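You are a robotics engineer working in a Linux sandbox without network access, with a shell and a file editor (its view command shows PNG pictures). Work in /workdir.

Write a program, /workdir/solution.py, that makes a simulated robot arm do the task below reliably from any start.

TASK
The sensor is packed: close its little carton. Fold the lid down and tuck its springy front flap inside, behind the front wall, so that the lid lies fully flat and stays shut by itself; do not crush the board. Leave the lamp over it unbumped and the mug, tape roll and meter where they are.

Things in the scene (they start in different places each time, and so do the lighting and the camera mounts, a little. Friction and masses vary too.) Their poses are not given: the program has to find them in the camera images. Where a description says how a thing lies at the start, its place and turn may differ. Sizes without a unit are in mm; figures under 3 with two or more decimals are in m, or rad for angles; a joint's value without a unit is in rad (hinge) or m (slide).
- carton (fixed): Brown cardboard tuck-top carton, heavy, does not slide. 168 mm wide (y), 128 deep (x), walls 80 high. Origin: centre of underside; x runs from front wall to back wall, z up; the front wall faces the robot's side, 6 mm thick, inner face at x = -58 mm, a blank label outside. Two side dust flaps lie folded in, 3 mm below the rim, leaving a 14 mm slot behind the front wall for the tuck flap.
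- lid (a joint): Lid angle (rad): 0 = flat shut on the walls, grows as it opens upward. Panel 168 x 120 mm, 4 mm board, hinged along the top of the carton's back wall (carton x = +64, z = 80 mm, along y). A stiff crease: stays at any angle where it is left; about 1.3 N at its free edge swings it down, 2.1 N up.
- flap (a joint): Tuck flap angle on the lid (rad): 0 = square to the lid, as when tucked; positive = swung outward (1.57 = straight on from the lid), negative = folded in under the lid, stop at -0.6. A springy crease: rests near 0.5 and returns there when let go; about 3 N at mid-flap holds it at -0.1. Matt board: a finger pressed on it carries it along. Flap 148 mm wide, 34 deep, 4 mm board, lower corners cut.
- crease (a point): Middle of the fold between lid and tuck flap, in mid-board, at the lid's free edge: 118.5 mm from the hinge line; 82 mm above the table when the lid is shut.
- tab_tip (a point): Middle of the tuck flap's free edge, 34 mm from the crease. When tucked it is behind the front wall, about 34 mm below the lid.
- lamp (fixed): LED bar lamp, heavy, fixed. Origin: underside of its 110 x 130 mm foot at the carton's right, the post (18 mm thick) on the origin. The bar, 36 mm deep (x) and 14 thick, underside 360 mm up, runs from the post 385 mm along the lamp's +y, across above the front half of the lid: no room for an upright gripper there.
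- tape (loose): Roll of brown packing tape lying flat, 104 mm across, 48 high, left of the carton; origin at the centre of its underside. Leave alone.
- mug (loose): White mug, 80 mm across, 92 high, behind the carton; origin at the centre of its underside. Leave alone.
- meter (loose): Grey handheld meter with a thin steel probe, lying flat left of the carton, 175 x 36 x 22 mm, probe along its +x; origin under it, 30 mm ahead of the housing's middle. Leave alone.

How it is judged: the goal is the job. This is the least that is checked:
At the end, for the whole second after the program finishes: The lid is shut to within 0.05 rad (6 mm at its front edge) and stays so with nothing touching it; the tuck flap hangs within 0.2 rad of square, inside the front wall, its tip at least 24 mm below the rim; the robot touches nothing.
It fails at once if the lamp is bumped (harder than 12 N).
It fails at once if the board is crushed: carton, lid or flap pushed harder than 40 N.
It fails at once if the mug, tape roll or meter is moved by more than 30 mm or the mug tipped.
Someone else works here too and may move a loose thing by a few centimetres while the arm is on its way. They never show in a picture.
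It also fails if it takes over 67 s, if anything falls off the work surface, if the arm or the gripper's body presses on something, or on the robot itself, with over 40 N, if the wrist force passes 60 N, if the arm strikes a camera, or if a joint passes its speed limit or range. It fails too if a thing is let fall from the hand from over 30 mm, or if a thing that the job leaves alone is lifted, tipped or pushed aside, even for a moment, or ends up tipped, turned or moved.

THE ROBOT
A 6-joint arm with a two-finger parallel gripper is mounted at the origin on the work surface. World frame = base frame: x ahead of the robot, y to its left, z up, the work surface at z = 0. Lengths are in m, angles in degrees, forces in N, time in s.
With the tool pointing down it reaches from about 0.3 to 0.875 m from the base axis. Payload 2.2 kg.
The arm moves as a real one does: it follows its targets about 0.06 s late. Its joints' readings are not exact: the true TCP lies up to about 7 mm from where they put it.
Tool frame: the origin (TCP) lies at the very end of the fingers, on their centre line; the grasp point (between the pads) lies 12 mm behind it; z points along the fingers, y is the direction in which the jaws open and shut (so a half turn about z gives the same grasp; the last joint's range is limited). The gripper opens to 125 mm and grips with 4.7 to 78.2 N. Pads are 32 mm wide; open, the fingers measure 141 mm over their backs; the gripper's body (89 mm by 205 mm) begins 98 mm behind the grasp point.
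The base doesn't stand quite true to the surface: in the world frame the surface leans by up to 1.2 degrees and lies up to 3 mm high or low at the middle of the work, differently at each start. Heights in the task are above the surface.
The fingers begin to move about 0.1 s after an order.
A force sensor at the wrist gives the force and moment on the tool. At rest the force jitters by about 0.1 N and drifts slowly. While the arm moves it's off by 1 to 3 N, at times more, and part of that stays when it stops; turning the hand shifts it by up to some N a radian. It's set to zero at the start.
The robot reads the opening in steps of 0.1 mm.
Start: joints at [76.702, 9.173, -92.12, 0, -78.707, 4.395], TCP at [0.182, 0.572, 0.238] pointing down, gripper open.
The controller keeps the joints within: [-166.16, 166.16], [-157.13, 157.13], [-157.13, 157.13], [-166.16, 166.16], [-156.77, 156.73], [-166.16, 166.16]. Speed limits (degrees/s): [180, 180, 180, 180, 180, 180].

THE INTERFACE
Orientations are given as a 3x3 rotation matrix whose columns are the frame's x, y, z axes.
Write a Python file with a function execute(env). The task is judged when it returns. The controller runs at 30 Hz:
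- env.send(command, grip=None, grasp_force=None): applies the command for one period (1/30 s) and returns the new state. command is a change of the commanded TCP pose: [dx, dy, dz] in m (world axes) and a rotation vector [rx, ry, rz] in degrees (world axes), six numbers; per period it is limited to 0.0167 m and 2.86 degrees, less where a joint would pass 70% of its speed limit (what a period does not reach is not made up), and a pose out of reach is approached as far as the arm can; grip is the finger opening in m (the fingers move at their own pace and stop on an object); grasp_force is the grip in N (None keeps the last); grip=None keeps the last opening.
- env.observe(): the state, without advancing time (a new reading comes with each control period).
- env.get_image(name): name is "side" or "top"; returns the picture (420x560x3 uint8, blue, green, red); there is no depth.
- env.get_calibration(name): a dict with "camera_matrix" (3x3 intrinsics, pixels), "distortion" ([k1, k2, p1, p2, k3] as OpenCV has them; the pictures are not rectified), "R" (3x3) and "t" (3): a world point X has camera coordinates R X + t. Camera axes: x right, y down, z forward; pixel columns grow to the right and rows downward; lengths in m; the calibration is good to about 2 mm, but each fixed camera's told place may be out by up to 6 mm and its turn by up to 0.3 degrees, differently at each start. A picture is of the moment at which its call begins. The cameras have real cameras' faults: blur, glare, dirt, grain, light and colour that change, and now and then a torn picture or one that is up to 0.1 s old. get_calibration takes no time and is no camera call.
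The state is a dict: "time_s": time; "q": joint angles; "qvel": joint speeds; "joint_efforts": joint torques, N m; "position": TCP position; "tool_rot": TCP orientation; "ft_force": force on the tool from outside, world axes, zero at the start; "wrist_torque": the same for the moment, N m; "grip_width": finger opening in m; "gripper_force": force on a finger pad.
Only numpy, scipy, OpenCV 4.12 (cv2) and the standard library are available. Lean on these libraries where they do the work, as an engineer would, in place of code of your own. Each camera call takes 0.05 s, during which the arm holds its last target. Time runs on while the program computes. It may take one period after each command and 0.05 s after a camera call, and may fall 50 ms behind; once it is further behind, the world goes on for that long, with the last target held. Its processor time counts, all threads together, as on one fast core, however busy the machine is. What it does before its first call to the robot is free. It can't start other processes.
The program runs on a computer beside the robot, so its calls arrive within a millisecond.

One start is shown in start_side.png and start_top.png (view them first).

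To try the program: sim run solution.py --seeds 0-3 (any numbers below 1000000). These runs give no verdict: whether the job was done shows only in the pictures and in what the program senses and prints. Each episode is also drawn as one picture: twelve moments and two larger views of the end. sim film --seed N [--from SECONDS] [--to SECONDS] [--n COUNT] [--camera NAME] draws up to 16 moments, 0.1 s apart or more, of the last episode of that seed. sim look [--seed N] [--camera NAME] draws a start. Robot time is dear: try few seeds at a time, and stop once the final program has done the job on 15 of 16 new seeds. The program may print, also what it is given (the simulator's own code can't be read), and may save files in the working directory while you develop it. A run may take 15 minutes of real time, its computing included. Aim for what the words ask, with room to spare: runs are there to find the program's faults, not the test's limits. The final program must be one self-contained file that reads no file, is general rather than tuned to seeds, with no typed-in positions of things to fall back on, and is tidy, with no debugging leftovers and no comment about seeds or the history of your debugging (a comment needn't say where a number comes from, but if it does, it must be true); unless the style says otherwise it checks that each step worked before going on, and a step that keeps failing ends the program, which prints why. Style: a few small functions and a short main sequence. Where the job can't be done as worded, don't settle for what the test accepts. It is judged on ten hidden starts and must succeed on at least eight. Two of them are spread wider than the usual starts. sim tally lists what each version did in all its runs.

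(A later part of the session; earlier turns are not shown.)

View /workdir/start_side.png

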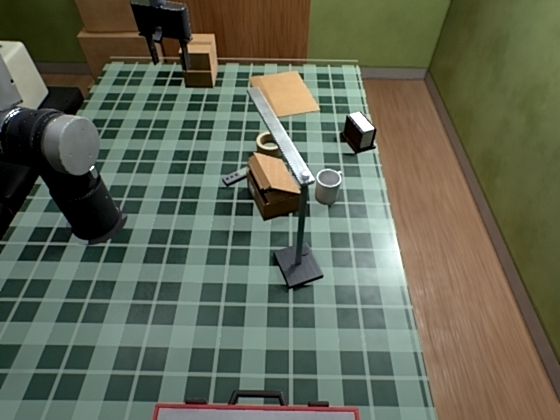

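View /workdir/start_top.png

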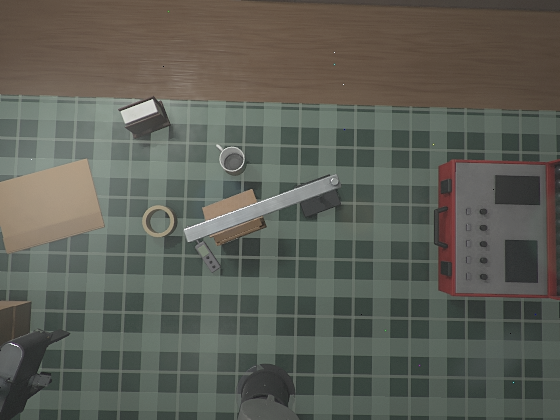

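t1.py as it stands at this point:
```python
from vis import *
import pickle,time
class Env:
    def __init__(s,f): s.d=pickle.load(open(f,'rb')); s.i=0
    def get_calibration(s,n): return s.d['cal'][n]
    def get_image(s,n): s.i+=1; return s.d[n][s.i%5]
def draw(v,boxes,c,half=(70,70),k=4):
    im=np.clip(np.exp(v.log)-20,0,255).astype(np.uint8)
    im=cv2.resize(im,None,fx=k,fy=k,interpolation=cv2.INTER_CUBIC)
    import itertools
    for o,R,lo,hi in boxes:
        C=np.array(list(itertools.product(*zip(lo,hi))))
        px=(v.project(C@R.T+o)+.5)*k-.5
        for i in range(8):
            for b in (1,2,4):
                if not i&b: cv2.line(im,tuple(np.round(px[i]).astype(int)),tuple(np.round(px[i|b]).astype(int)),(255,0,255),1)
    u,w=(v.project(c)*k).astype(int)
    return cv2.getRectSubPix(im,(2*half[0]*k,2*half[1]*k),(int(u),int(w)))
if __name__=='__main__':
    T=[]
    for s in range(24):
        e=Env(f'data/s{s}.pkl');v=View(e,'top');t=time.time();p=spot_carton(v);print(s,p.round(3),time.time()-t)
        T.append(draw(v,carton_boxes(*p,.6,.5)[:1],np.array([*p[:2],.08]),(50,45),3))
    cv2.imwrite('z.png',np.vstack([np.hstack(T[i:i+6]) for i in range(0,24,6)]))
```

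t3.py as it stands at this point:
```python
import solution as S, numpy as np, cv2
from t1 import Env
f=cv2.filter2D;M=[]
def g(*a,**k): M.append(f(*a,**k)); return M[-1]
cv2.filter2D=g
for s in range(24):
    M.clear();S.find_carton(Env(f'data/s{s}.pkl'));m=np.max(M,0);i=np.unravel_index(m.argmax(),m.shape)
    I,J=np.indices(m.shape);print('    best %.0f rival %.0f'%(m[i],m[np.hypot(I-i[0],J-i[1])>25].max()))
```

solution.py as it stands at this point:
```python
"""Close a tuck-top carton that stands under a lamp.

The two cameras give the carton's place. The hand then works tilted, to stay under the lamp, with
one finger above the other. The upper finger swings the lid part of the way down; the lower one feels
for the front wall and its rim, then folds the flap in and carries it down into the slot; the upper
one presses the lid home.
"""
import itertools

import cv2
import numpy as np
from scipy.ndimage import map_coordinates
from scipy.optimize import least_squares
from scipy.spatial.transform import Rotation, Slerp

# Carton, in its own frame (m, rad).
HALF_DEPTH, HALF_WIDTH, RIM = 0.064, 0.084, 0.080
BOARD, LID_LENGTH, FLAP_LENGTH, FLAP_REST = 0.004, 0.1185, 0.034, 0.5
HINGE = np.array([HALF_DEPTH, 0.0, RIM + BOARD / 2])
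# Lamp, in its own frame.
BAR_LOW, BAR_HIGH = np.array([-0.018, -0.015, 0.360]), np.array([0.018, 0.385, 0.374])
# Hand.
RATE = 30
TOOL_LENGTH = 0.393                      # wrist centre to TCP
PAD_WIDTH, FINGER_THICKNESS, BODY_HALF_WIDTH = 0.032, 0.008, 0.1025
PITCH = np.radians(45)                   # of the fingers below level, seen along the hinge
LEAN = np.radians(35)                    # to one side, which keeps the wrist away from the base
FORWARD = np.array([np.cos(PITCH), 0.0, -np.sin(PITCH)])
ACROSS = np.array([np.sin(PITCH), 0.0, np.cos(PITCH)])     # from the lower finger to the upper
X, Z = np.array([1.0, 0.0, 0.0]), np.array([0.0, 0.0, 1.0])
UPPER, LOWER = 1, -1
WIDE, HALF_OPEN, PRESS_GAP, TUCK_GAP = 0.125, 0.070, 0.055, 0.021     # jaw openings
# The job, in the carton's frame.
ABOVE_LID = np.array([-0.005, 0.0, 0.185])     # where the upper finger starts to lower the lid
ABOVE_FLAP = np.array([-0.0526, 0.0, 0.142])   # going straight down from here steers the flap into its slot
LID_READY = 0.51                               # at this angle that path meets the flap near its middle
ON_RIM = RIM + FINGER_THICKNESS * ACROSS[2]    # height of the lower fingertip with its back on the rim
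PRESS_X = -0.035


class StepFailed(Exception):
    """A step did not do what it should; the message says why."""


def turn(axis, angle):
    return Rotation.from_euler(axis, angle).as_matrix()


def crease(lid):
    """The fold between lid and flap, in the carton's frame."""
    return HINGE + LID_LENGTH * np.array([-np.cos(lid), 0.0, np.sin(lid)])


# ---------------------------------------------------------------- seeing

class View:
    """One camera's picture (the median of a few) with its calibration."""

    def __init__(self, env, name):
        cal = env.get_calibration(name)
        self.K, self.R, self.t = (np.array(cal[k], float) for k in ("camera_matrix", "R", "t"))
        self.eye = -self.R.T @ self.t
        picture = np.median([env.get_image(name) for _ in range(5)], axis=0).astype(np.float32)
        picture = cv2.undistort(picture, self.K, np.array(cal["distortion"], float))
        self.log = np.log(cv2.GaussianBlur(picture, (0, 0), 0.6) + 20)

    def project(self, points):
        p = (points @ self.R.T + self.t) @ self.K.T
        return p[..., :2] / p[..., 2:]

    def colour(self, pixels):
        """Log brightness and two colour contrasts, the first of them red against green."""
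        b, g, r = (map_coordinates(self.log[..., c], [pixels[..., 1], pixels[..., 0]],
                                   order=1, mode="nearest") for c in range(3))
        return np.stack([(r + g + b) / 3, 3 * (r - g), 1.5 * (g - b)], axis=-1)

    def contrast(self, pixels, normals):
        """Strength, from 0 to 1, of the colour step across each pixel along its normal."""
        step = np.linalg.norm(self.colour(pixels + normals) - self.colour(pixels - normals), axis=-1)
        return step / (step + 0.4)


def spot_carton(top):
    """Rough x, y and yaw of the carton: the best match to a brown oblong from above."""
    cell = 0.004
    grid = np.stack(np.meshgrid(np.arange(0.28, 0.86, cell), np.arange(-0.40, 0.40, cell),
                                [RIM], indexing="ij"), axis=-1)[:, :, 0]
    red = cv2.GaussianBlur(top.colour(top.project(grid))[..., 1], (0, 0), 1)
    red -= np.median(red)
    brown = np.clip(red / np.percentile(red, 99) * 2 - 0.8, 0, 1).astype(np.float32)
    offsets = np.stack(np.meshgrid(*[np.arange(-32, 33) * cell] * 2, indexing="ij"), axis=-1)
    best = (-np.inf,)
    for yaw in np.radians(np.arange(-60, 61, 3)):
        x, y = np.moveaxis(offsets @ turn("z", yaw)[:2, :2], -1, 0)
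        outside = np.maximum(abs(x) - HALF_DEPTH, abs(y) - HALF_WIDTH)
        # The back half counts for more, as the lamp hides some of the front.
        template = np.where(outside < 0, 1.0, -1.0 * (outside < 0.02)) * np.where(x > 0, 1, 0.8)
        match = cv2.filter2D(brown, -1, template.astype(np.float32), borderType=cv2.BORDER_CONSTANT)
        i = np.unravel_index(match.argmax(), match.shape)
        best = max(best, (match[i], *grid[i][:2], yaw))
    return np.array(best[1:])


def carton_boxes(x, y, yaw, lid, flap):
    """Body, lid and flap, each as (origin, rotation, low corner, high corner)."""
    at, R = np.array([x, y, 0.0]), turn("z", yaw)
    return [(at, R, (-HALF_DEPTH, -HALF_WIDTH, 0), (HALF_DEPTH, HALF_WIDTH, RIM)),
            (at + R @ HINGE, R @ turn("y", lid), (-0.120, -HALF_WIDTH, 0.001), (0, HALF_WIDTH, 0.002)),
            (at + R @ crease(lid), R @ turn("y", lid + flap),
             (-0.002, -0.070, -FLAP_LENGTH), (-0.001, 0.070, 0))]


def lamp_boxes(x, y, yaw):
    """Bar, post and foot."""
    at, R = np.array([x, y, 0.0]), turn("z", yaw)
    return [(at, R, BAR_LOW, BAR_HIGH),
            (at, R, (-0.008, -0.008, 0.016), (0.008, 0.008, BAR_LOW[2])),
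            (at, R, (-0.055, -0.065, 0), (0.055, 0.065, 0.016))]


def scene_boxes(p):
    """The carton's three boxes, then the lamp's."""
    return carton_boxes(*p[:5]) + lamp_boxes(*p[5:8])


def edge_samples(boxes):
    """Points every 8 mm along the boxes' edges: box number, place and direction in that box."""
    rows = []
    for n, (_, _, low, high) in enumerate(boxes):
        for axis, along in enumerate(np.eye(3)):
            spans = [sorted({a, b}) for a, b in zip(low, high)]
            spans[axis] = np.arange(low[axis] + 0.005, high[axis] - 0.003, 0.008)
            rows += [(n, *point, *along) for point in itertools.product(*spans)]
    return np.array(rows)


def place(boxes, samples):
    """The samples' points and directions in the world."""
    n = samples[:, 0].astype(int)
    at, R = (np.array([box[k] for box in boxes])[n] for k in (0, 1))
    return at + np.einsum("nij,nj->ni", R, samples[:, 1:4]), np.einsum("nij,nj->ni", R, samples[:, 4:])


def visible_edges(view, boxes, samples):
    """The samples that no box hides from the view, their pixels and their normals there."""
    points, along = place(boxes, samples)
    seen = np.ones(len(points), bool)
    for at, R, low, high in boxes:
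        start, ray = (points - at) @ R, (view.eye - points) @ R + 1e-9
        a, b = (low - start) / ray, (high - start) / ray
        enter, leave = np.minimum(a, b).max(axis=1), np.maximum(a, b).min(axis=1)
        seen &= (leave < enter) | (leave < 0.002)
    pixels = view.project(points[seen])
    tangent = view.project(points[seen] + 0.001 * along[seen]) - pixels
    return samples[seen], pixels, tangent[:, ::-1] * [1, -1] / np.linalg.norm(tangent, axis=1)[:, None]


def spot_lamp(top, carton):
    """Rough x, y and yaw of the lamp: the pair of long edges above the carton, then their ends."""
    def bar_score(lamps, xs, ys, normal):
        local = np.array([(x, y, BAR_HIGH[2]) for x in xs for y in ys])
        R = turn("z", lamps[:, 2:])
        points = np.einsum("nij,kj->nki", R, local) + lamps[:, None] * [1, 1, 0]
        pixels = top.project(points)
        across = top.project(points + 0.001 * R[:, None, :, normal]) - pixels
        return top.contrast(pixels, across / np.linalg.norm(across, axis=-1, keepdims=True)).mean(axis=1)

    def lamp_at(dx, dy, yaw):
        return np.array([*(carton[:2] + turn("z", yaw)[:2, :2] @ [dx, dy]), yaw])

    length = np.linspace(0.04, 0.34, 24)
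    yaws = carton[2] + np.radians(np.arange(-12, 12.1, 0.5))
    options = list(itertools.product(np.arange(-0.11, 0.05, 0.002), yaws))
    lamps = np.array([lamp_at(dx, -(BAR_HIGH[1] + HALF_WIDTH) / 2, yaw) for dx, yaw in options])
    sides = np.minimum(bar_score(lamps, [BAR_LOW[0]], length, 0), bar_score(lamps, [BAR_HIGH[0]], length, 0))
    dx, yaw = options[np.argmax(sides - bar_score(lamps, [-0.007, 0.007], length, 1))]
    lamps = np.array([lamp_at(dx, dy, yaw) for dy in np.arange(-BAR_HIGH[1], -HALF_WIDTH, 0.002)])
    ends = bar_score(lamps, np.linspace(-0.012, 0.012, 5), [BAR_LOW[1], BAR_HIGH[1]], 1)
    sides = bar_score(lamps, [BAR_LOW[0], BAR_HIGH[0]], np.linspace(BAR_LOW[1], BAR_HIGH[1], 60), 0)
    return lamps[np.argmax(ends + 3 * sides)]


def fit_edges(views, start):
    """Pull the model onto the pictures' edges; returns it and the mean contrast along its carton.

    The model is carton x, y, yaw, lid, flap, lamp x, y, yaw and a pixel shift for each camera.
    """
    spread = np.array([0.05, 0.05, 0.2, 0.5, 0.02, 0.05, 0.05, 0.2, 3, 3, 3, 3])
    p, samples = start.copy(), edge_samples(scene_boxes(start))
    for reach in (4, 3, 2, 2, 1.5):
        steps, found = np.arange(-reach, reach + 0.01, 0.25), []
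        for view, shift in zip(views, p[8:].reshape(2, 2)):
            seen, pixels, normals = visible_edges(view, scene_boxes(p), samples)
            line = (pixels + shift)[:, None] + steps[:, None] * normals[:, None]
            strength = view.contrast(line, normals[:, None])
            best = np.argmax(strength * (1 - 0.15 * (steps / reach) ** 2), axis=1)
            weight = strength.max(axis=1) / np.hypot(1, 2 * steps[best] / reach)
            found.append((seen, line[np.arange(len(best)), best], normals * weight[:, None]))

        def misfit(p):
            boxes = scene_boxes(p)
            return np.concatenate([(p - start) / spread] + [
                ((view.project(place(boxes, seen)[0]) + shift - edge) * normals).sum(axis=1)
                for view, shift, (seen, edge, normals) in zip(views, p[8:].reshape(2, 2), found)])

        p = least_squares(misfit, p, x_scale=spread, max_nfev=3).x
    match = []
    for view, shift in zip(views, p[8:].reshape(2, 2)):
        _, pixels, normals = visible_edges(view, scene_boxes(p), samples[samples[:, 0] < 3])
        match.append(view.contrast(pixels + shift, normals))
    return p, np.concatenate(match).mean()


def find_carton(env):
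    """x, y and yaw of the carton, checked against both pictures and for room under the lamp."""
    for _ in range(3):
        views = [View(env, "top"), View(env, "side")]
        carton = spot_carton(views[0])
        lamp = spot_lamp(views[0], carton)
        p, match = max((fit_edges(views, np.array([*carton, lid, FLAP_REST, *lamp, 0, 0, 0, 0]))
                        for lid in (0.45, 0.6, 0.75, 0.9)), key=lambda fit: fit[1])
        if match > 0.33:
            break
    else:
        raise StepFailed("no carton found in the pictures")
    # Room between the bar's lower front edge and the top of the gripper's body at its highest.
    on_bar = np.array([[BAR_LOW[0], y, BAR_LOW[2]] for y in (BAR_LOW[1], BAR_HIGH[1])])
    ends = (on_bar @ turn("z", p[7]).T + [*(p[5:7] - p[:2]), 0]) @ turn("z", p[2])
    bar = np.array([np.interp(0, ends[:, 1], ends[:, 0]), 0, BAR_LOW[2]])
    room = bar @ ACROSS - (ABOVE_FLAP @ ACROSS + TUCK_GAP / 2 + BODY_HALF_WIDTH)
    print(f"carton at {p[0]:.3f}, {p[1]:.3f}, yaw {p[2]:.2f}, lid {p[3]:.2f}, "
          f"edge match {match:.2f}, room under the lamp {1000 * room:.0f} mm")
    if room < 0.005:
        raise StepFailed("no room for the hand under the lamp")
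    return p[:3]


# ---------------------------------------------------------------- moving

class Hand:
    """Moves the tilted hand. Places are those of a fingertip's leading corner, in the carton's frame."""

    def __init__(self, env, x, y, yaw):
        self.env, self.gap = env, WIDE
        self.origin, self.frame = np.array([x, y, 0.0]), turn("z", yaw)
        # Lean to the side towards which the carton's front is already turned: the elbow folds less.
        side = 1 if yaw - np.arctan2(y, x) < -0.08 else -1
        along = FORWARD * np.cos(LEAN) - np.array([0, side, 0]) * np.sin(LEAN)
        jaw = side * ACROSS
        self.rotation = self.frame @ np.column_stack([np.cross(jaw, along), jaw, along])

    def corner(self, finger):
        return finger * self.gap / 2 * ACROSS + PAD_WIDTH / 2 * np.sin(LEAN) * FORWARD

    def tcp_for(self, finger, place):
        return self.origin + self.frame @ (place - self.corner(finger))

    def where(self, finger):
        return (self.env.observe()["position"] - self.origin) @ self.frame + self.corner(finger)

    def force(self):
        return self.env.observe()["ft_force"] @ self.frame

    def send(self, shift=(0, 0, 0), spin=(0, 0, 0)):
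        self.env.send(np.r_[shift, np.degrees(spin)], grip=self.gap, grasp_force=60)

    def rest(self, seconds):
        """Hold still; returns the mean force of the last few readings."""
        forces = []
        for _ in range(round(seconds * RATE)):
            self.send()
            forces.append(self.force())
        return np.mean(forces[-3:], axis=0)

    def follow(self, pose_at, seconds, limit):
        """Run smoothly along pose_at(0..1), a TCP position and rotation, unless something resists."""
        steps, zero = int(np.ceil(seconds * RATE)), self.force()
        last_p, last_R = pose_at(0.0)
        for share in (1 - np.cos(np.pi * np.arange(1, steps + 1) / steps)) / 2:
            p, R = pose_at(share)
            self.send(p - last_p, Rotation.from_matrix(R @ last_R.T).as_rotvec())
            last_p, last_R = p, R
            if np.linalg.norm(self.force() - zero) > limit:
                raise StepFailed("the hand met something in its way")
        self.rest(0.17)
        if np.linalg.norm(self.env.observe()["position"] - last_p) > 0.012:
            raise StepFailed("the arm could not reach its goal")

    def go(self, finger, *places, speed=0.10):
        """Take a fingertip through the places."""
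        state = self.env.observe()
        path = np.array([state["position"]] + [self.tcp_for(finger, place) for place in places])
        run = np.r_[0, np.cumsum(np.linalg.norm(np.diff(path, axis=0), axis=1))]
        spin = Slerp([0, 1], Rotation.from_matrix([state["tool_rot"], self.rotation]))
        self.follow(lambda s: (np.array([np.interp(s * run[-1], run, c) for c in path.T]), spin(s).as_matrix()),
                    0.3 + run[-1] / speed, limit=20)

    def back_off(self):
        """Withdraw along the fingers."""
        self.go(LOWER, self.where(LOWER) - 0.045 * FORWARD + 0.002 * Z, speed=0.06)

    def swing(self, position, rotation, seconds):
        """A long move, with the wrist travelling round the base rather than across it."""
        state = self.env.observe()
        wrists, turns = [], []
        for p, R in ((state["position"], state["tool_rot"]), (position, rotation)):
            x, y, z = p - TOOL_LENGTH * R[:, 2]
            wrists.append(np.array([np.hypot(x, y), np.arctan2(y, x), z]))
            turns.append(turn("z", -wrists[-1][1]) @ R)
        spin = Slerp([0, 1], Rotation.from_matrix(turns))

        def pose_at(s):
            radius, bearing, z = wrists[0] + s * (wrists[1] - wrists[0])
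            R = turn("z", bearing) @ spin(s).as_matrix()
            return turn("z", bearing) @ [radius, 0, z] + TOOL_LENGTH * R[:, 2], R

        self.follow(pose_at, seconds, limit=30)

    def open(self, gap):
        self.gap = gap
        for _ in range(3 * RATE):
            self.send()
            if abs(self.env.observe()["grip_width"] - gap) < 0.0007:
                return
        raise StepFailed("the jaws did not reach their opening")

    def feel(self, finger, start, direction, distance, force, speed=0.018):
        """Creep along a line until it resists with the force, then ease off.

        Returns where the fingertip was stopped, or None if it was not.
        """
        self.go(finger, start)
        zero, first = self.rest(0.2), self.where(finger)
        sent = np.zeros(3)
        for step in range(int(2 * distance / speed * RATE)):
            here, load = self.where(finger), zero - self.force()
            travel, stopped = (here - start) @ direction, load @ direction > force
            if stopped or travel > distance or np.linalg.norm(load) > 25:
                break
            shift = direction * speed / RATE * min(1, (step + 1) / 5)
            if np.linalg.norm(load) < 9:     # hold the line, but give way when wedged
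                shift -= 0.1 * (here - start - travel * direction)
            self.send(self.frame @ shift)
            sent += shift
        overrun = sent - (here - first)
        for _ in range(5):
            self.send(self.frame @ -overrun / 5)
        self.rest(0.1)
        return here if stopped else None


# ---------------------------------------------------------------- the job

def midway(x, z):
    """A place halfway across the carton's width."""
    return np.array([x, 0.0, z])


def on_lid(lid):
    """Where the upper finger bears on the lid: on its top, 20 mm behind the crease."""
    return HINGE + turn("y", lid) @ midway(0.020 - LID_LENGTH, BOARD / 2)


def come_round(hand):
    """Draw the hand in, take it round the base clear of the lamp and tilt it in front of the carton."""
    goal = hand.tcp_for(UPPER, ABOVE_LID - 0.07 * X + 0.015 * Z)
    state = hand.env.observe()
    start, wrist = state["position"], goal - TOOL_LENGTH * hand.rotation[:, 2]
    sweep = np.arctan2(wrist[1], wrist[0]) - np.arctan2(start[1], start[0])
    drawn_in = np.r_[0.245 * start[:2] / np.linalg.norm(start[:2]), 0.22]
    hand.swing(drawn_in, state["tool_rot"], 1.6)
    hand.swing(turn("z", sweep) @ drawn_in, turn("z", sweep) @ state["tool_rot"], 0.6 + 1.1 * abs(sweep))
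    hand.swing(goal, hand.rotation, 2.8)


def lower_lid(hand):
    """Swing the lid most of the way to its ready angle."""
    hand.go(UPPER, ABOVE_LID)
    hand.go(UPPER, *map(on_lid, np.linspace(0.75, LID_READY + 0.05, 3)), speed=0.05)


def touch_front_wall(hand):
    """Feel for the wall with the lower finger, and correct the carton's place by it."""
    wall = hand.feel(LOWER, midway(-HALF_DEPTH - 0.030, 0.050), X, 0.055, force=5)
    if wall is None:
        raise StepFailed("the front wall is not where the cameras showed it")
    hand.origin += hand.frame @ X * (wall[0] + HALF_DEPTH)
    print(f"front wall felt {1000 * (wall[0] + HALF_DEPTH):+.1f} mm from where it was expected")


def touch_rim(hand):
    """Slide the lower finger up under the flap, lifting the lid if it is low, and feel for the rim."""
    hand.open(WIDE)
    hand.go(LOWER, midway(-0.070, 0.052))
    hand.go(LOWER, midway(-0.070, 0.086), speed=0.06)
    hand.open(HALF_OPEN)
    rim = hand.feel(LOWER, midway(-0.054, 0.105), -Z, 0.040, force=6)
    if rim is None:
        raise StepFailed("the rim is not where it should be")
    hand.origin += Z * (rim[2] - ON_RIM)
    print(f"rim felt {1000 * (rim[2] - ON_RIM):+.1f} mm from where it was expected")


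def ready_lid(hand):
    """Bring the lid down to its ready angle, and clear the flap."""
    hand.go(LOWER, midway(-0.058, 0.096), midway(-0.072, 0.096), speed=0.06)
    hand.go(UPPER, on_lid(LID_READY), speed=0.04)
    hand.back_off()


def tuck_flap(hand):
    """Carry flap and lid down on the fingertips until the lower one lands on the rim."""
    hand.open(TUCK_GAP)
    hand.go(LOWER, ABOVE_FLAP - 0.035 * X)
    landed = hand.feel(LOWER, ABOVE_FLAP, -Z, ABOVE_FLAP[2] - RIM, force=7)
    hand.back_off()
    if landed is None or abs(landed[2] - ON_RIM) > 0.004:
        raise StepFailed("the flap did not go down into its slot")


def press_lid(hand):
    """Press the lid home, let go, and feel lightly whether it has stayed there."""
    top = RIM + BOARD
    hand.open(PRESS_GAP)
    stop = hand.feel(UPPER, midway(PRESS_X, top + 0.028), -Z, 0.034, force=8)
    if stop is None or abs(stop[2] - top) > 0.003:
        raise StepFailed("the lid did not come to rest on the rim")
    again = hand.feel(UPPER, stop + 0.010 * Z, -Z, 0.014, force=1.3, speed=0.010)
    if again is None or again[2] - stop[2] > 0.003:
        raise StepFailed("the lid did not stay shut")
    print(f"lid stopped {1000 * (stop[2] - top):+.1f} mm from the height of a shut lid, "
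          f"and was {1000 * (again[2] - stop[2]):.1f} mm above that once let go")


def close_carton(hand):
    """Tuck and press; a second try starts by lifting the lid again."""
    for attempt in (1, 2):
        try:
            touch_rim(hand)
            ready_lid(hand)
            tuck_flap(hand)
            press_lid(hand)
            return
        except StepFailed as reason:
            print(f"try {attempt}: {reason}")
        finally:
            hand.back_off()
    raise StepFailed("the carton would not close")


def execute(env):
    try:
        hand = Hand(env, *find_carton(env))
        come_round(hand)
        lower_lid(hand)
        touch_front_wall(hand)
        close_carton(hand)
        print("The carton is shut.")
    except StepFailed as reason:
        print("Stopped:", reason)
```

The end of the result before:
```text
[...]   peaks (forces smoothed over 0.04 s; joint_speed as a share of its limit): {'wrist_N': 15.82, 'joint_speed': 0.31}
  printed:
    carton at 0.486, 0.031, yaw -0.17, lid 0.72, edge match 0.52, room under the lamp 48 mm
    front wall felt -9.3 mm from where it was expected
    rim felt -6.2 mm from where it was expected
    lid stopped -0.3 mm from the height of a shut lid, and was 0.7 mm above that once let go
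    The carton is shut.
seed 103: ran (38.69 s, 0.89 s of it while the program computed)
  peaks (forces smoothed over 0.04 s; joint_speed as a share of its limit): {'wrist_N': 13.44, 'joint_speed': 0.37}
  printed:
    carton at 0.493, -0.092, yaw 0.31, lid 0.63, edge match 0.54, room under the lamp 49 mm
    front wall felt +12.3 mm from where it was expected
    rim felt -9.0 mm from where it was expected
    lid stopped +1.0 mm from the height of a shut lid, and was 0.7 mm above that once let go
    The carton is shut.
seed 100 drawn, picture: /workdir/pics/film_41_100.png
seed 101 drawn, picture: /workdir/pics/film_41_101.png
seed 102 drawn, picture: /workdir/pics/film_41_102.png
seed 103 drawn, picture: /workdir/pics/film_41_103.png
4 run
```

```bash
cd /workdir; cp solution.py old.py; python3 - <<'E'
s=open('solution.py').read()
def rep(a,b):
    global s
    assert a in s,a
    s=s.replace(a,b)
a=s.index("def fit_edges(");b=s.index("    # Room between")
s=s[:a]+'''def fit_edges(view, start):
    """Pull the model onto the picture's edges; returns it and the mean contrast along its carton."""
    spread = np.array([0.05, 0.05, 0.2, 0.1, 0.02, 0.05, 0.05, 0.2])
    p, samples = start.copy(), edge_samples(scene_boxes(start))
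    for reach in (4, 3, 2, 2, 1.5):
        seen, pixels, normals = visible_edges(view, scene_boxes(p), samples)
        steps = np.arange(-reach, reach + 0.01, 0.25)
        line = pixels[:, None] + steps[:, None] * normals[:, None]
        strength = view.contrast(line, normals[:, None])
        best = np.argmax(strength * (1 - 0.15 * (steps / reach) ** 2), axis=1)
        edge = line[np.arange(len(best)), best]
        weight = strength.max(axis=1) / np.hypot(1, 2 * steps[best] / reach)

        def misfit(p):
            gaps = ((view.project(place(scene_boxes(p), seen)[0]) - edge) * normals).sum(axis=1)
            return np.r_[(p - start) / spread, weight * gaps]

        p = least_squares(misfit, p, x_scale=spread, max_nfev=3).x
    _, pixels, normals = visible_edges(view, scene_boxes(p), samples[samples[:, 0] < 3])
    return p, view.contrast(pixels, normals).mean()


def find_carton(env):
    """x, y and yaw of the carton, checked for a good match and for room under the lamp."""
    for _ in range(3):
        top = View(env, "top")
        carton = spot_carton(top)
        lamp = spot_lamp(top, carton)
        p, match = max((fit_edges(top, np.array([*carton, lid, FLAP_REST, *lamp]))
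                        for lid in (0.45, 0.6, 0.75, 0.9)), key=lambda fit: fit[1])
        if match > 0.3:
            break
    else:
        raise StepFailed("no carton found in the picture")
'''+s[b:]
rep('''"""The carton's three boxes, then the lamp's."""''','''"""The boxes of a model: the carton's x, y, yaw, lid and flap, then the lamp's x, y and yaw."""''')
rep("The two cameras give the carton's place.","The top camera gives the carton's place.")
rep("where the cameras showed it","where the camera showed it")
rep("yaw {p[2]:.2f}, lid {p[3]:.2f}, ","yaw {p[2]:.2f}, ")
rep("midway(-HALF_DEPTH - 0.030, 0.050), X, 0.055","midway(-HALF_DEPTH - 0.028, 0.050), X, 0.060")
open('solution.py','w').write(s)
E
cat > t4.py <<'E'
import solution as S, old, numpy as np, io, contextlib
from t1 import Env
truth={0:(.523,-.024,-11),1:(.553,.089,-12.2),11:(.482,0,6.8),6:(.515,-.123,-9.1),20:(.592,-.001,9.3),22:(.511,-.182,-3.2),8:(.497,.074,-4.4),21:(.668,.004,-15.1),7:(.514,.103,2.5)}
for s in range(24):
    b=io.StringIO()
    with contextlib.redirect_stdout(b): o=old.find_carton(Env(f'data/s{s}.pkl')); p=S.find_carton(Env(f'data/s{s}.pkl'))
    l=b.getvalue().splitlines();e=''
    if s in truth:
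        t=truth[s];e='wall error both %+.1f top only %+.1f'%(t[2],t[2]+1e3*(np.array(t[:2])-p[:2])@[np.cos(p[2]),np.sin(p[2])])
    print(s,l[1],'| old',l[0][-5:],'dyaw %.3f'%(p[2]-o[2]),e)
E
OMP_NUM_THREADS=1 python3 t4.py
```

```text
0 carton at 0.514, -0.026, yaw -0.40, edge match 0.56, room under the lamp 49 mm | old 46 mm dyaw 0.007 wall error both -11.0 top only -3.7
1 carton at 0.535, 0.093, yaw 0.38, edge match 0.51, room under the lamp 52 mm | old 49 mm dyaw 0.015 wall error both -12.2 top only +2.9
2 carton at 0.578, 0.033, yaw -0.35, edge match 0.57, room under the lamp 61 mm | old 58 mm dyaw -0.006 
3 carton at 0.650, -0.058, yaw 0.07, edge match 0.58, room under the lamp 46 mm | old 49 mm dyaw 0.006 
4 carton at 0.622, -0.014, yaw -0.35, edge match 0.47, room under the lamp 60 mm | old 58 mm dyaw -0.003 
5 carton at 0.560, 0.146, yaw -0.19, edge match 0.57, room under the lamp 53 mm | old 52 mm dyaw 0.012 
6 carton at 0.502, -0.130, yaw -0.10, edge match 0.59, room under the lamp 61 mm | old 58 mm dyaw 0.004 wall error both -9.1 top only +3.6
7 carton at 0.518, 0.100, yaw -0.24, edge match 0.59, room under the lamp 35 mm | old 35 mm dyaw 0.001 wall error both +2.5 top only -1.8
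8 carton at 0.494, 0.063, yaw 0.24, edge match 0.61, room under the lamp 58 mm | old 57 mm dyaw 0.010 wall error both -4.4 top only +1.5
9 carton at 0.640, 0.041, yaw 0.22, edge match 0.56, room under the lamp 45 mm | old 44 mm dyaw 0.019 
10 carton at 0.632, -0.126, yaw -0.29, edge match 0.61, room under the lamp 44 mm | old 40 mm dyaw 0.008 
11 carton at 0.482, -0.002, yaw -0.39, edge match 0.52, room under the lamp 49 mm | old 50 mm dyaw -0.011 wall error both +6.8 top only +5.6
12 carton at 0.639, 0.129, yaw -0.27, edge match 0.52, room under the lamp 53 mm | old 54 mm dyaw -0.005 
13 carton at 0.558, 0.081, yaw -0.21, edge match 0.58, room under the lamp 55 mm | old 53 mm dyaw 0.013 
14 carton at 0.534, 0.035, yaw 0.30, edge match 0.60, room under the lamp 44 mm | old 45 mm dyaw 0.001 
15 carton at 0.625, -0.000, yaw -0.38, edge match 0.57, room under the lamp 55 mm | old 53 mm dyaw 0.008 
16 carton at 0.545, -0.020, yaw -0.13, edge match 0.62, room under the lamp 42 mm | old 41 mm dyaw 0.009 
17 carton at 0.602, -0.072, yaw -0.11, edge match 0.59, room under the lamp 42 mm | old 40 mm dyaw -0.002 
18 carton at 0.613, 0.105, yaw -0.36, edge match 0.58, room under the lamp 50 mm | old 51 mm dyaw -0.015 
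19 carton at 0.653, 0.096, yaw -0.38, edge match 0.57, room under the lamp 43 mm | old 42 mm dyaw -0.014 
20 carton at 0.599, -0.015, yaw 0.02, edge match 0.61, room under the lamp 34 mm | old 33 mm dyaw -0.001 wall error both +9.3 top only +2.3
21 carton at 0.656, 0.002, yaw -0.34, edge match 0.51, room under the lamp 62 mm | old 59 mm dyaw -0.001 wall error both -15.1 top only -4.4
22 carton at 0.503, -0.188, yaw 0.15, edge match 0.53, room under the lamp 41 mm | old 40 mm dyaw 0.003 wall error both -3.2 top only +5.8
23 carton at 0.642, 0.025, yaw -0.32, edge match 0.51, room under the lamp 54 mm | old 52 mm dyaw -0.014
```

```bash
cd /workdir; sim run solution.py --seeds 200-207 --film | grep -v drawn
cat > ends.py <<'E'
import cv2,glob,sys,numpy as np
T=[]
for s in range(int(sys.argv[1]),int(sys.argv[2])+1):
    im=cv2.imread(sorted(glob.glob(f'pics/film_*_{s}.png'))[-1])
    t=np.vstack([cv2.resize(im[820:1020,770:990],None,fx=2.1,fy=2.1,interpolation=cv2.INTER_CUBIC),cv2.resize(im[840:1000,190:410],None,fx=2.1,fy=2.1,interpolation=cv2.INTER_CUBIC)])
    cv2.putText(t,str(s),(5,20),0,.7,(0,255,255),2);T.append(t)
cv2.imwrite('z.png',np.vstack([np.hstack(T[i:i+4]) for i in range(0,len(T),4)]))
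E
python3 ends.py 200 207
```

View /workdir/z.png

```text
seed 200: ran (35.32 s, 0.7 s of it while the program computed)
  peaks (forces smoothed over 0.04 s; joint_speed as a share of its limit): {'wrist_N': 14.55, 'joint_speed': 0.31}
  printed:
    carton at 0.541, 0.102, yaw -0.27, edge match 0.61, room under the lamp 48 mm
    front wall felt +2.3 mm from where it was expected
    rim felt -7.0 mm from where it was expected
    lid stopped +0.7 mm from the height of a shut lid, and was 0.7 mm above that once let go
    The carton is shut.
seed 201: ran (37.47 s, 0.58 s of it while the program computed)
  peaks (forces smoothed over 0.04 s; joint_speed as a share of its limit): {'wrist_N': 14.72, 'joint_speed': 0.37}
  printed:
    carton at 0.521, -0.079, yaw 0.08, edge match 0.61, room under the lamp 48 mm
    front wall felt +2.8 mm from where it was expected
    rim felt -9.6 mm from where it was expected
    lid stopped +0.9 mm from the height of a shut lid, and was 0.7 mm above that once let go
    The carton is shut.
seed 202: ran (37.08 s, 0.76 s of it while the program computed)
  peaks (forces smoothed over 0.04 s; joint_speed as a share of its limit): {'wrist_N': 13.51, 'joint_speed': 0.35}
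  printed:
    carton at 0.628, 0.018, yaw 0.16, edge match 0.63, room under the lamp 38 mm
    front wall felt +0.3 mm from where it was expected
    rim felt -7.5 mm from where it was expected
    lid stopped +0.6 mm from the height of a shut lid, and was 0.5 mm above that once let go
    The carton is shut.
seed 203: ran (35.23 s, 0.64 s of it while the program computed)
  peaks (forces smoothed over 0.04 s; joint_speed as a share of its limit): {'wrist_N': 16.0, 'joint_speed': 0.32}
  printed:
    carton at 0.537, 0.010, yaw -0.22, edge match 0.61, room under the lamp 45 mm
    front wall felt +2.0 mm from where it was expected
    rim felt -5.3 mm from where it was expected
    lid stopped +0.3 mm from the height of a shut lid, and was 0.7 mm above that once let go
    The carton is shut.
seed 204: ran (34.83 s, 0.68 s of it while the program computed)
  peaks (forces smoothed over 0.04 s; joint_speed as a share of its limit): {'wrist_N': 13.74, 'joint_speed': 0.31}
  printed:
    carton at 0.615, 0.092, yaw -0.23, edge match 0.49, room under the lamp 46 mm
    front wall felt -6.0 mm from where it was expected
    rim felt -3.3 mm from where it was expected
    lid stopped -0.1 mm from the height of a shut lid, and was 0.6 mm above that once let go
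    The carton is shut.
seed 205: ran (35.41 s, 0.59 s of it while the program computed)
  peaks (forces smoothed over 0.04 s; joint_speed as a share of its limit): {'wrist_N': 15.58, 'joint_speed': 0.32}
  printed:
    carton at 0.595, -0.080, yaw -0.27, edge match 0.57, room under the lamp 54 mm
    front wall felt -2.3 mm from where it was expected
    rim felt -6.7 mm from where it was expected
    lid stopped +0.2 mm from the height of a shut lid, and was 0.5 mm above that once let go
    The carton is shut.
seed 206: ran (37.2 s, 0.62 s of it while the program computed)
  peaks (forces smoothed over 0.04 s; joint_speed as a share of its limit): {'wrist_N': 16.65, 'joint_speed': 0.36}
  printed:
    carton at 0.642, -0.096, yaw -0.13, edge match 0.53, room under the lamp 43 mm
    front wall felt +2.8 mm from where it was expected
    rim felt -8.5 mm from where it was expected
    lid stopped +1.2 mm from the height of a shut lid, and was 0.7 mm above that once let go
    The carton is shut.
seed 207: ran (36.87 s, 0.55 s of it while the program computed)
  peaks (forces smoothed over 0.04 s; joint_speed as a share of its limit): {'wrist_N': 15.12, 'joint_speed': 0.36}
  printed:
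    carton at 0.576, -0.024, yaw 0.06, edge match 0.55, room under the lamp 61 mm
    front wall felt +7.1 mm from where it was expected
    rim felt -1.4 mm from where it was expected
    lid stopped +0.1 mm from the height of a shut lid, and was 0.7 mm above that once let go
    The carton is shut.
8 run
```

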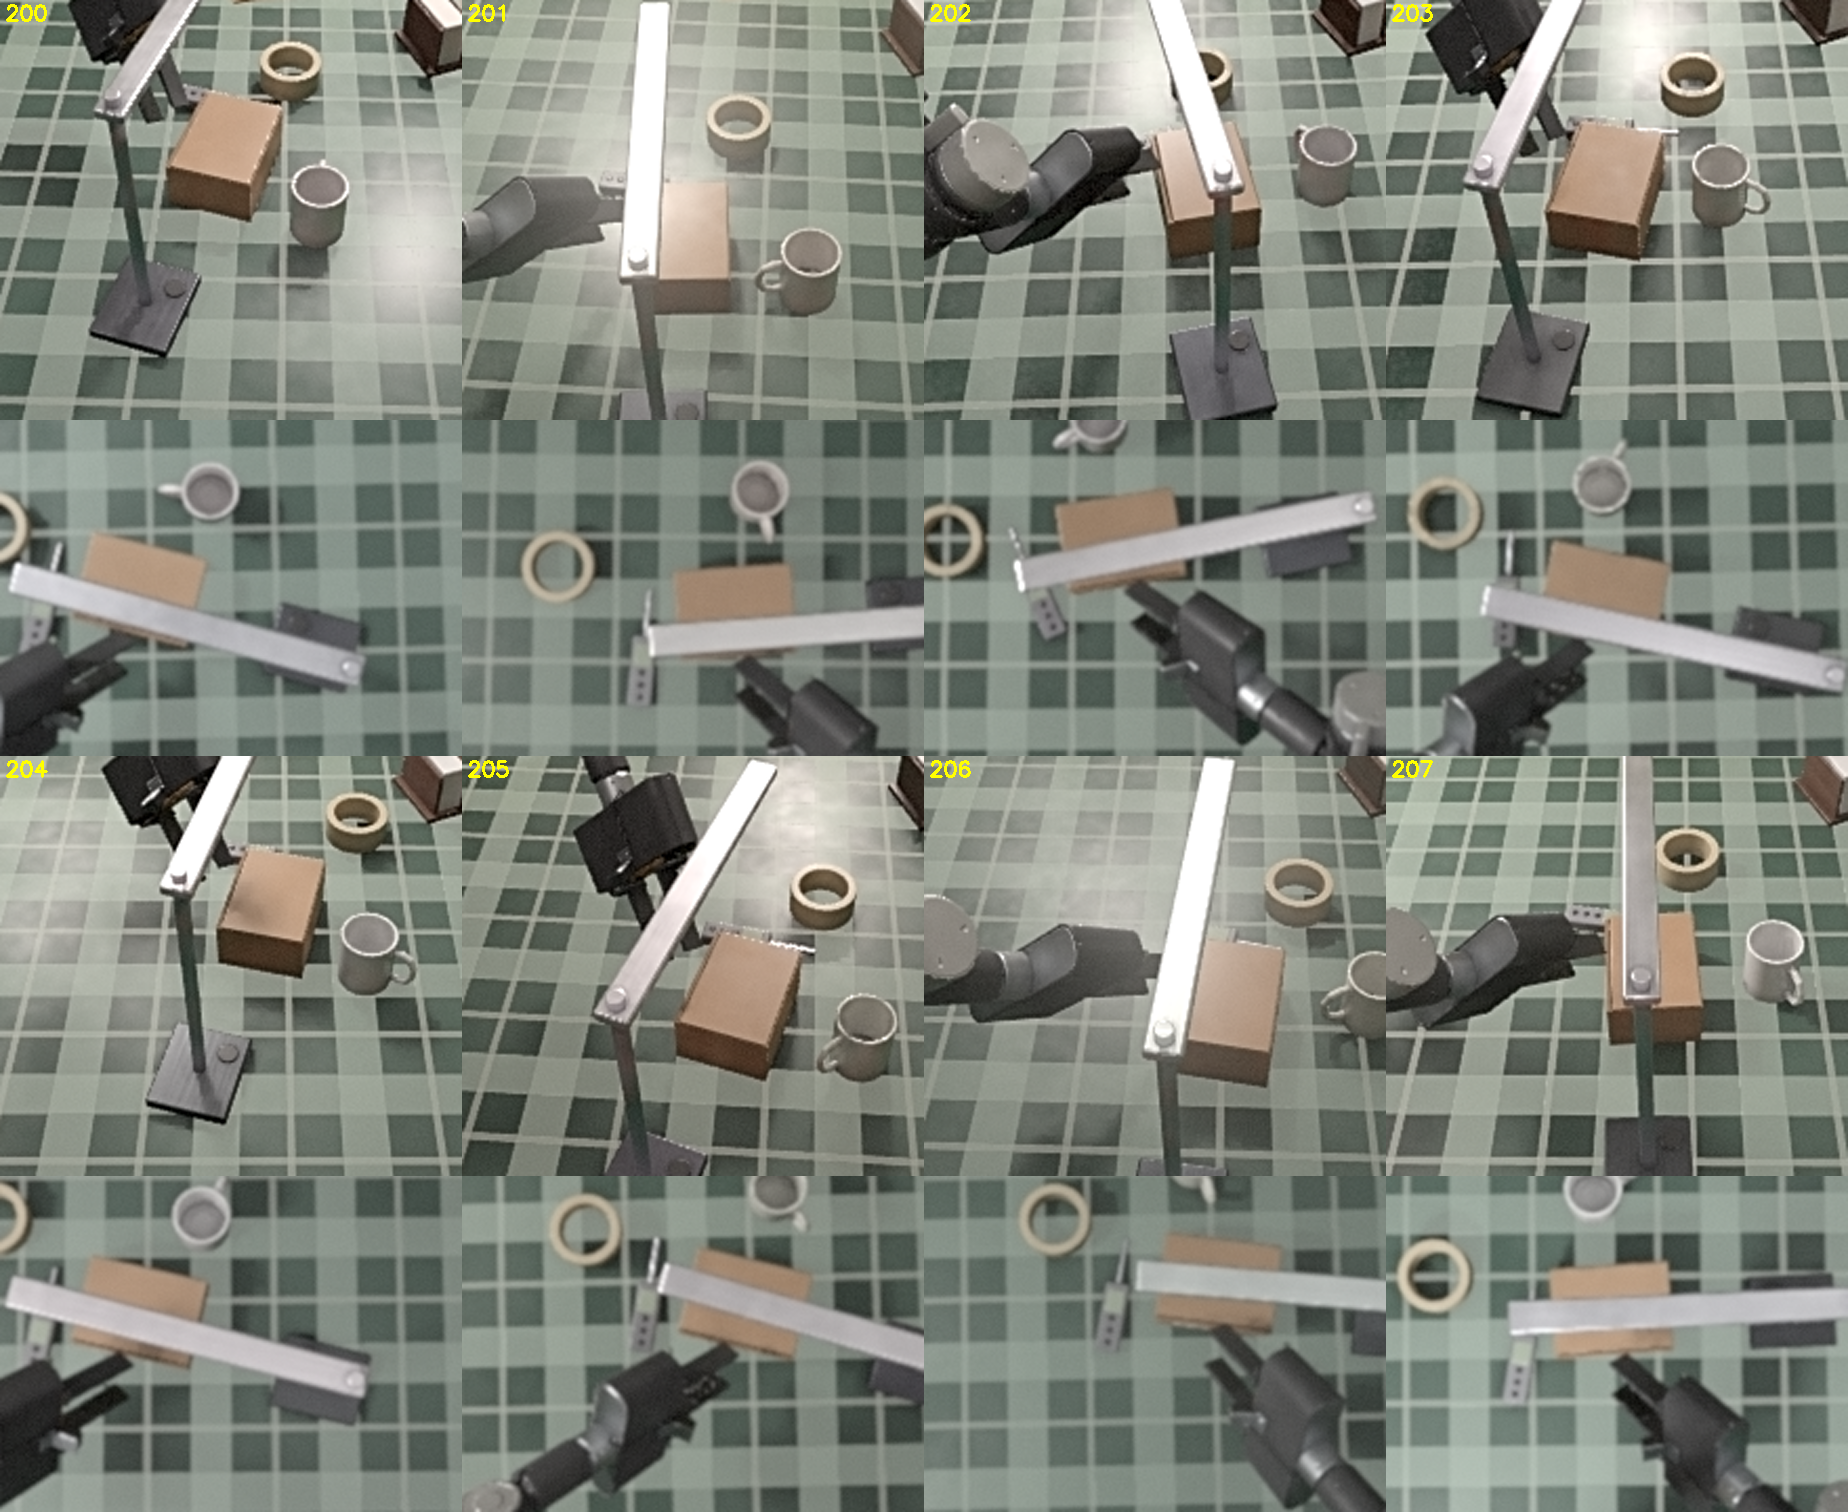

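```bash
cd /workdir; sim run solution.py --seeds 208-215 --film | grep -v drawn; python3 ends.py 208 215; sim tally solution.py
```

View /workdir/z.png

```text
seed 208: ran (36.78 s, 0.56 s of it while the program computed)
  peaks (forces smoothed over 0.04 s; joint_speed as a share of its limit): {'wrist_N': 16.75, 'joint_speed': 0.36}
  printed:
    carton at 0.526, 0.057, yaw 0.04, edge match 0.62, room under the lamp 45 mm
    front wall felt +2.2 mm from where it was expected
    rim felt -3.2 mm from where it was expected
    lid stopped +0.6 mm from the height of a shut lid, and was 0.5 mm above that once let go
    The carton is shut.
seed 209: ran (34.93 s, 0.58 s of it while the program computed)
  peaks (forces smoothed over 0.04 s; joint_speed as a share of its limit): {'wrist_N': 14.69, 'joint_speed': 0.31}
  printed:
    carton at 0.580, -0.069, yaw -0.42, edge match 0.62, room under the lamp 40 mm
    front wall felt -5.0 mm from where it was expected
    rim felt -3.0 mm from where it was expected
    lid stopped -0.6 mm from the height of a shut lid, and was 0.6 mm above that once let go
    The carton is shut.
seed 210: ran (37.21 s, 0.56 s of it while the program computed)
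  peaks (forces smoothed over 0.04 s; joint_speed as a share of its limit): {'wrist_N': 15.3, 'joint_speed': 0.36}
  printed:
    carton at 0.601, -0.060, yaw 0.10, edge match 0.60, room under the lamp 44 mm
    front wall felt +4.8 mm from where it was expected
    rim felt -5.2 mm from where it was expected
    lid stopped +0.3 mm from the height of a shut lid, and was 0.7 mm above that once let go
    The carton is shut.
seed 211: ran (37.54 s, 0.56 s of it while the program computed)
  peaks (forces smoothed over 0.04 s; joint_speed as a share of its limit): {'wrist_N': 13.73, 'joint_speed': 0.36}
  printed:
    carton at 0.515, -0.045, yaw 0.12, edge match 0.58, room under the lamp 45 mm
    front wall felt +8.2 mm from where it was expected
    rim felt -5.7 mm from where it was expected
    lid stopped +0.7 mm from the height of a shut lid, and was 0.5 mm above that once let go
    The carton is shut.
seed 212: ran (36.88 s, 0.66 s of it while the program computed)
  peaks (forces smoothed over 0.04 s; joint_speed as a share of its limit): {'wrist_N': 13.17, 'joint_speed': 0.36}
  printed:
    carton at 0.552, -0.079, yaw 0.24, edge match 0.62, room under the lamp 36 mm
    front wall felt +0.3 mm from where it was expected
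    rim felt -3.5 mm from where it was expected
    lid stopped +1.3 mm from the height of a shut lid, and was 0.7 mm above that once let go
    The carton is shut.
seed 213: ran (35.57 s, 0.62 s of it while the program computed)
  peaks (forces smoothed over 0.04 s; joint_speed as a share of its limit): {'wrist_N': 16.26, 'joint_speed': 0.32}
  printed:
    carton at 0.626, 0.015, yaw -0.09, edge match 0.57, room under the lamp 55 mm
    front wall felt +4.1 mm from where it was expected
    rim felt -5.8 mm from where it was expected
    lid stopped +0.3 mm from the height of a shut lid, and was 0.6 mm above that once let go
    The carton is shut.
seed 214: ran (37.33 s, 0.68 s of it while the program computed)
  peaks (forces smoothed over 0.04 s; joint_speed as a share of its limit): {'wrist_N': 14.86, 'joint_speed': 0.36}
  printed:
    carton at 0.465, 0.069, yaw 0.33, edge match 0.60, room under the lamp 56 mm
    front wall felt +7.4 mm from where it was expected
    rim felt -5.2 mm from where it was expected
    lid stopped +1.3 mm from the height of a shut lid, and was 0.6 mm above that once let go
    The carton is shut.
seed 215: ran (37.13 s, 0.64 s of it while the program computed)
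  peaks (forces smoothed over 0.04 s; joint_speed as a share of its limit): {'wrist_N': 14.08, 'joint_speed': 0.37}
  printed:
    carton at 0.511, -0.106, yaw 0.30, edge match 0.61, room under the lamp 50 mm
    front wall felt +3.5 mm from where it was expected
    rim felt -1.5 mm from where it was expected
    lid stopped -0.0 mm from the height of a shut lid, and was 0.7 mm above that once let go
    The carton is shut.
8 run
version 1, cap.py: 2 runs, on seeds 0-1; peak wrist force 0 N, highest fall 0 mm, largest shift of a thing to be left alone 0 mm
version 2, cap.py: 24 runs, on seeds 0-23; peak wrist force 1 N, highest fall 0 mm, largest shift of a thing to be left alone 0 mm
version 3, kin.py: 1 runs, on seeds 0; peak wrist force 10 N, highest fall 0 mm, largest shift of a thing to be left alone 0 mm
version 4, dbg.py: 1 runs, on seeds 0; peak wrist force 16 N, highest fall 0 mm, largest shift of a thing to be left alone 0 mm
version 5, dbg.py: 2 runs, on seeds 0-1; peak wrist force 19 N, highest fall 0 mm, largest shift of a thing to be left alone 0 mm
version 6, dbg2.py: 1 runs, on seeds 11; peak wrist force 17 N, highest fall 0 mm, largest shift of a thing to be left alone 0 mm
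version 7, dbg.py: 3 runs, on seeds 6,20,22; peak wrist force 18 N, highest fall 0 mm, largest shift of a thing to be left alone 0 mm
version 8, dbg_a.py: 1 runs, on seeds 8; peak wrist force 18 N, highest fall 0 mm, largest shift of a thing to be left alone 0 mm
version 9, dbg_b.py: 1 runs, on seeds 21; peak wrist force 30 N, highest fall 0 mm, largest shift of a thing to be left alone 0 mm
version 10, dbg_c.py: 1 runs, on seeds 7; peak wrist force 15 N, highest fall 0 mm, largest shift of a thing to be left alone 0 mm
version 11, solution.py: 4 runs, on seeds 100-103; peak wrist force 16 N, highest fall 0 mm, largest shift of a thing to be left alone 0 mm
version 12, solution.py as it stands: 16 runs, on seeds 200-215; peak wrist force 17 N, highest fall 0 mm, largest shift of a thing to be left alone 0 mm
```

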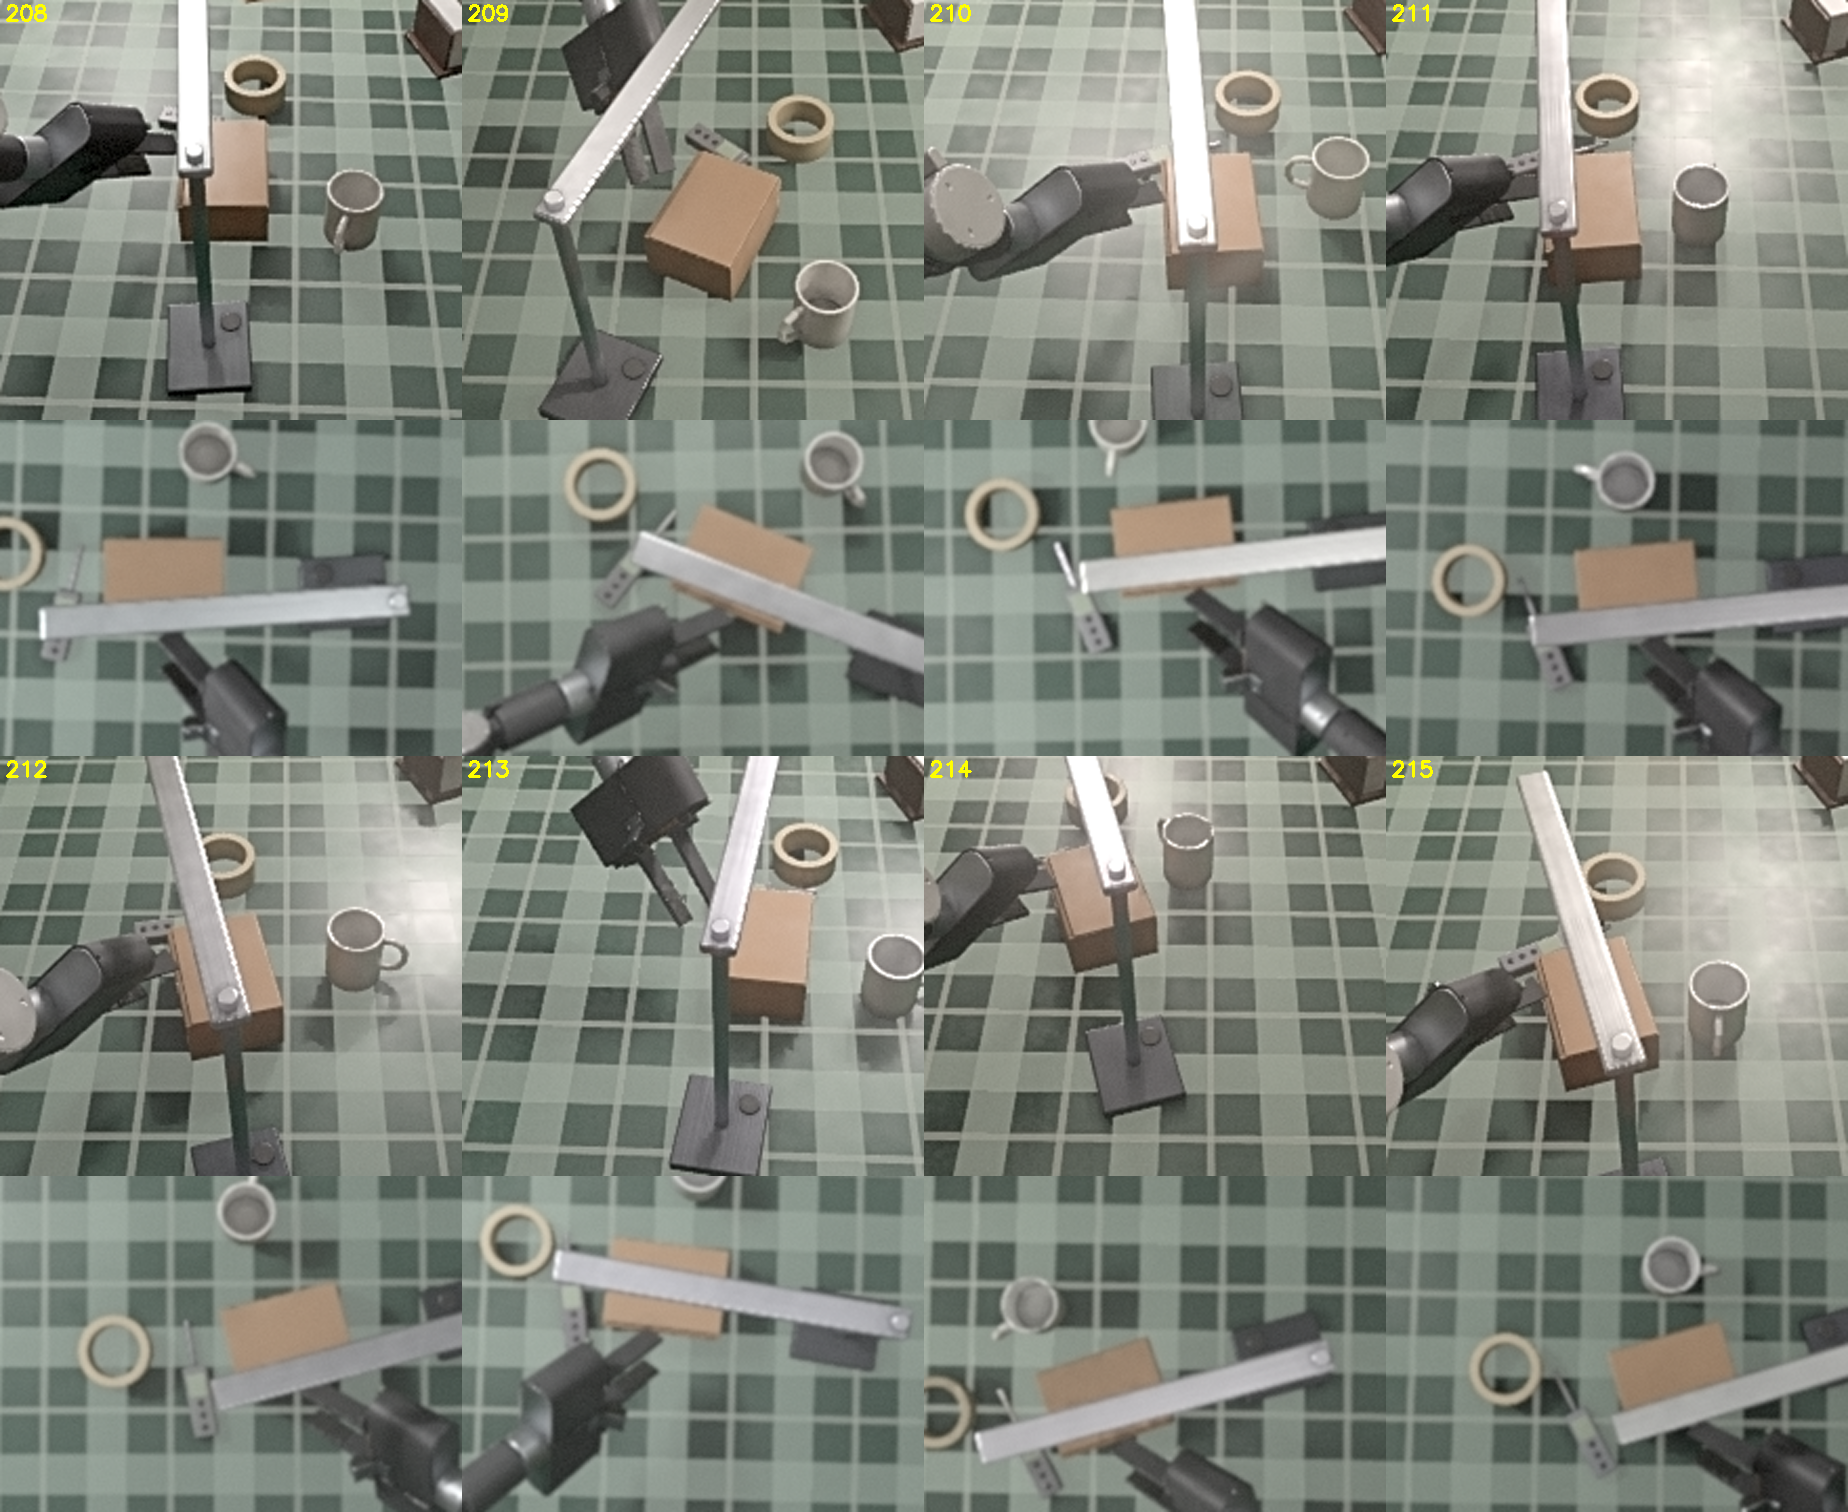

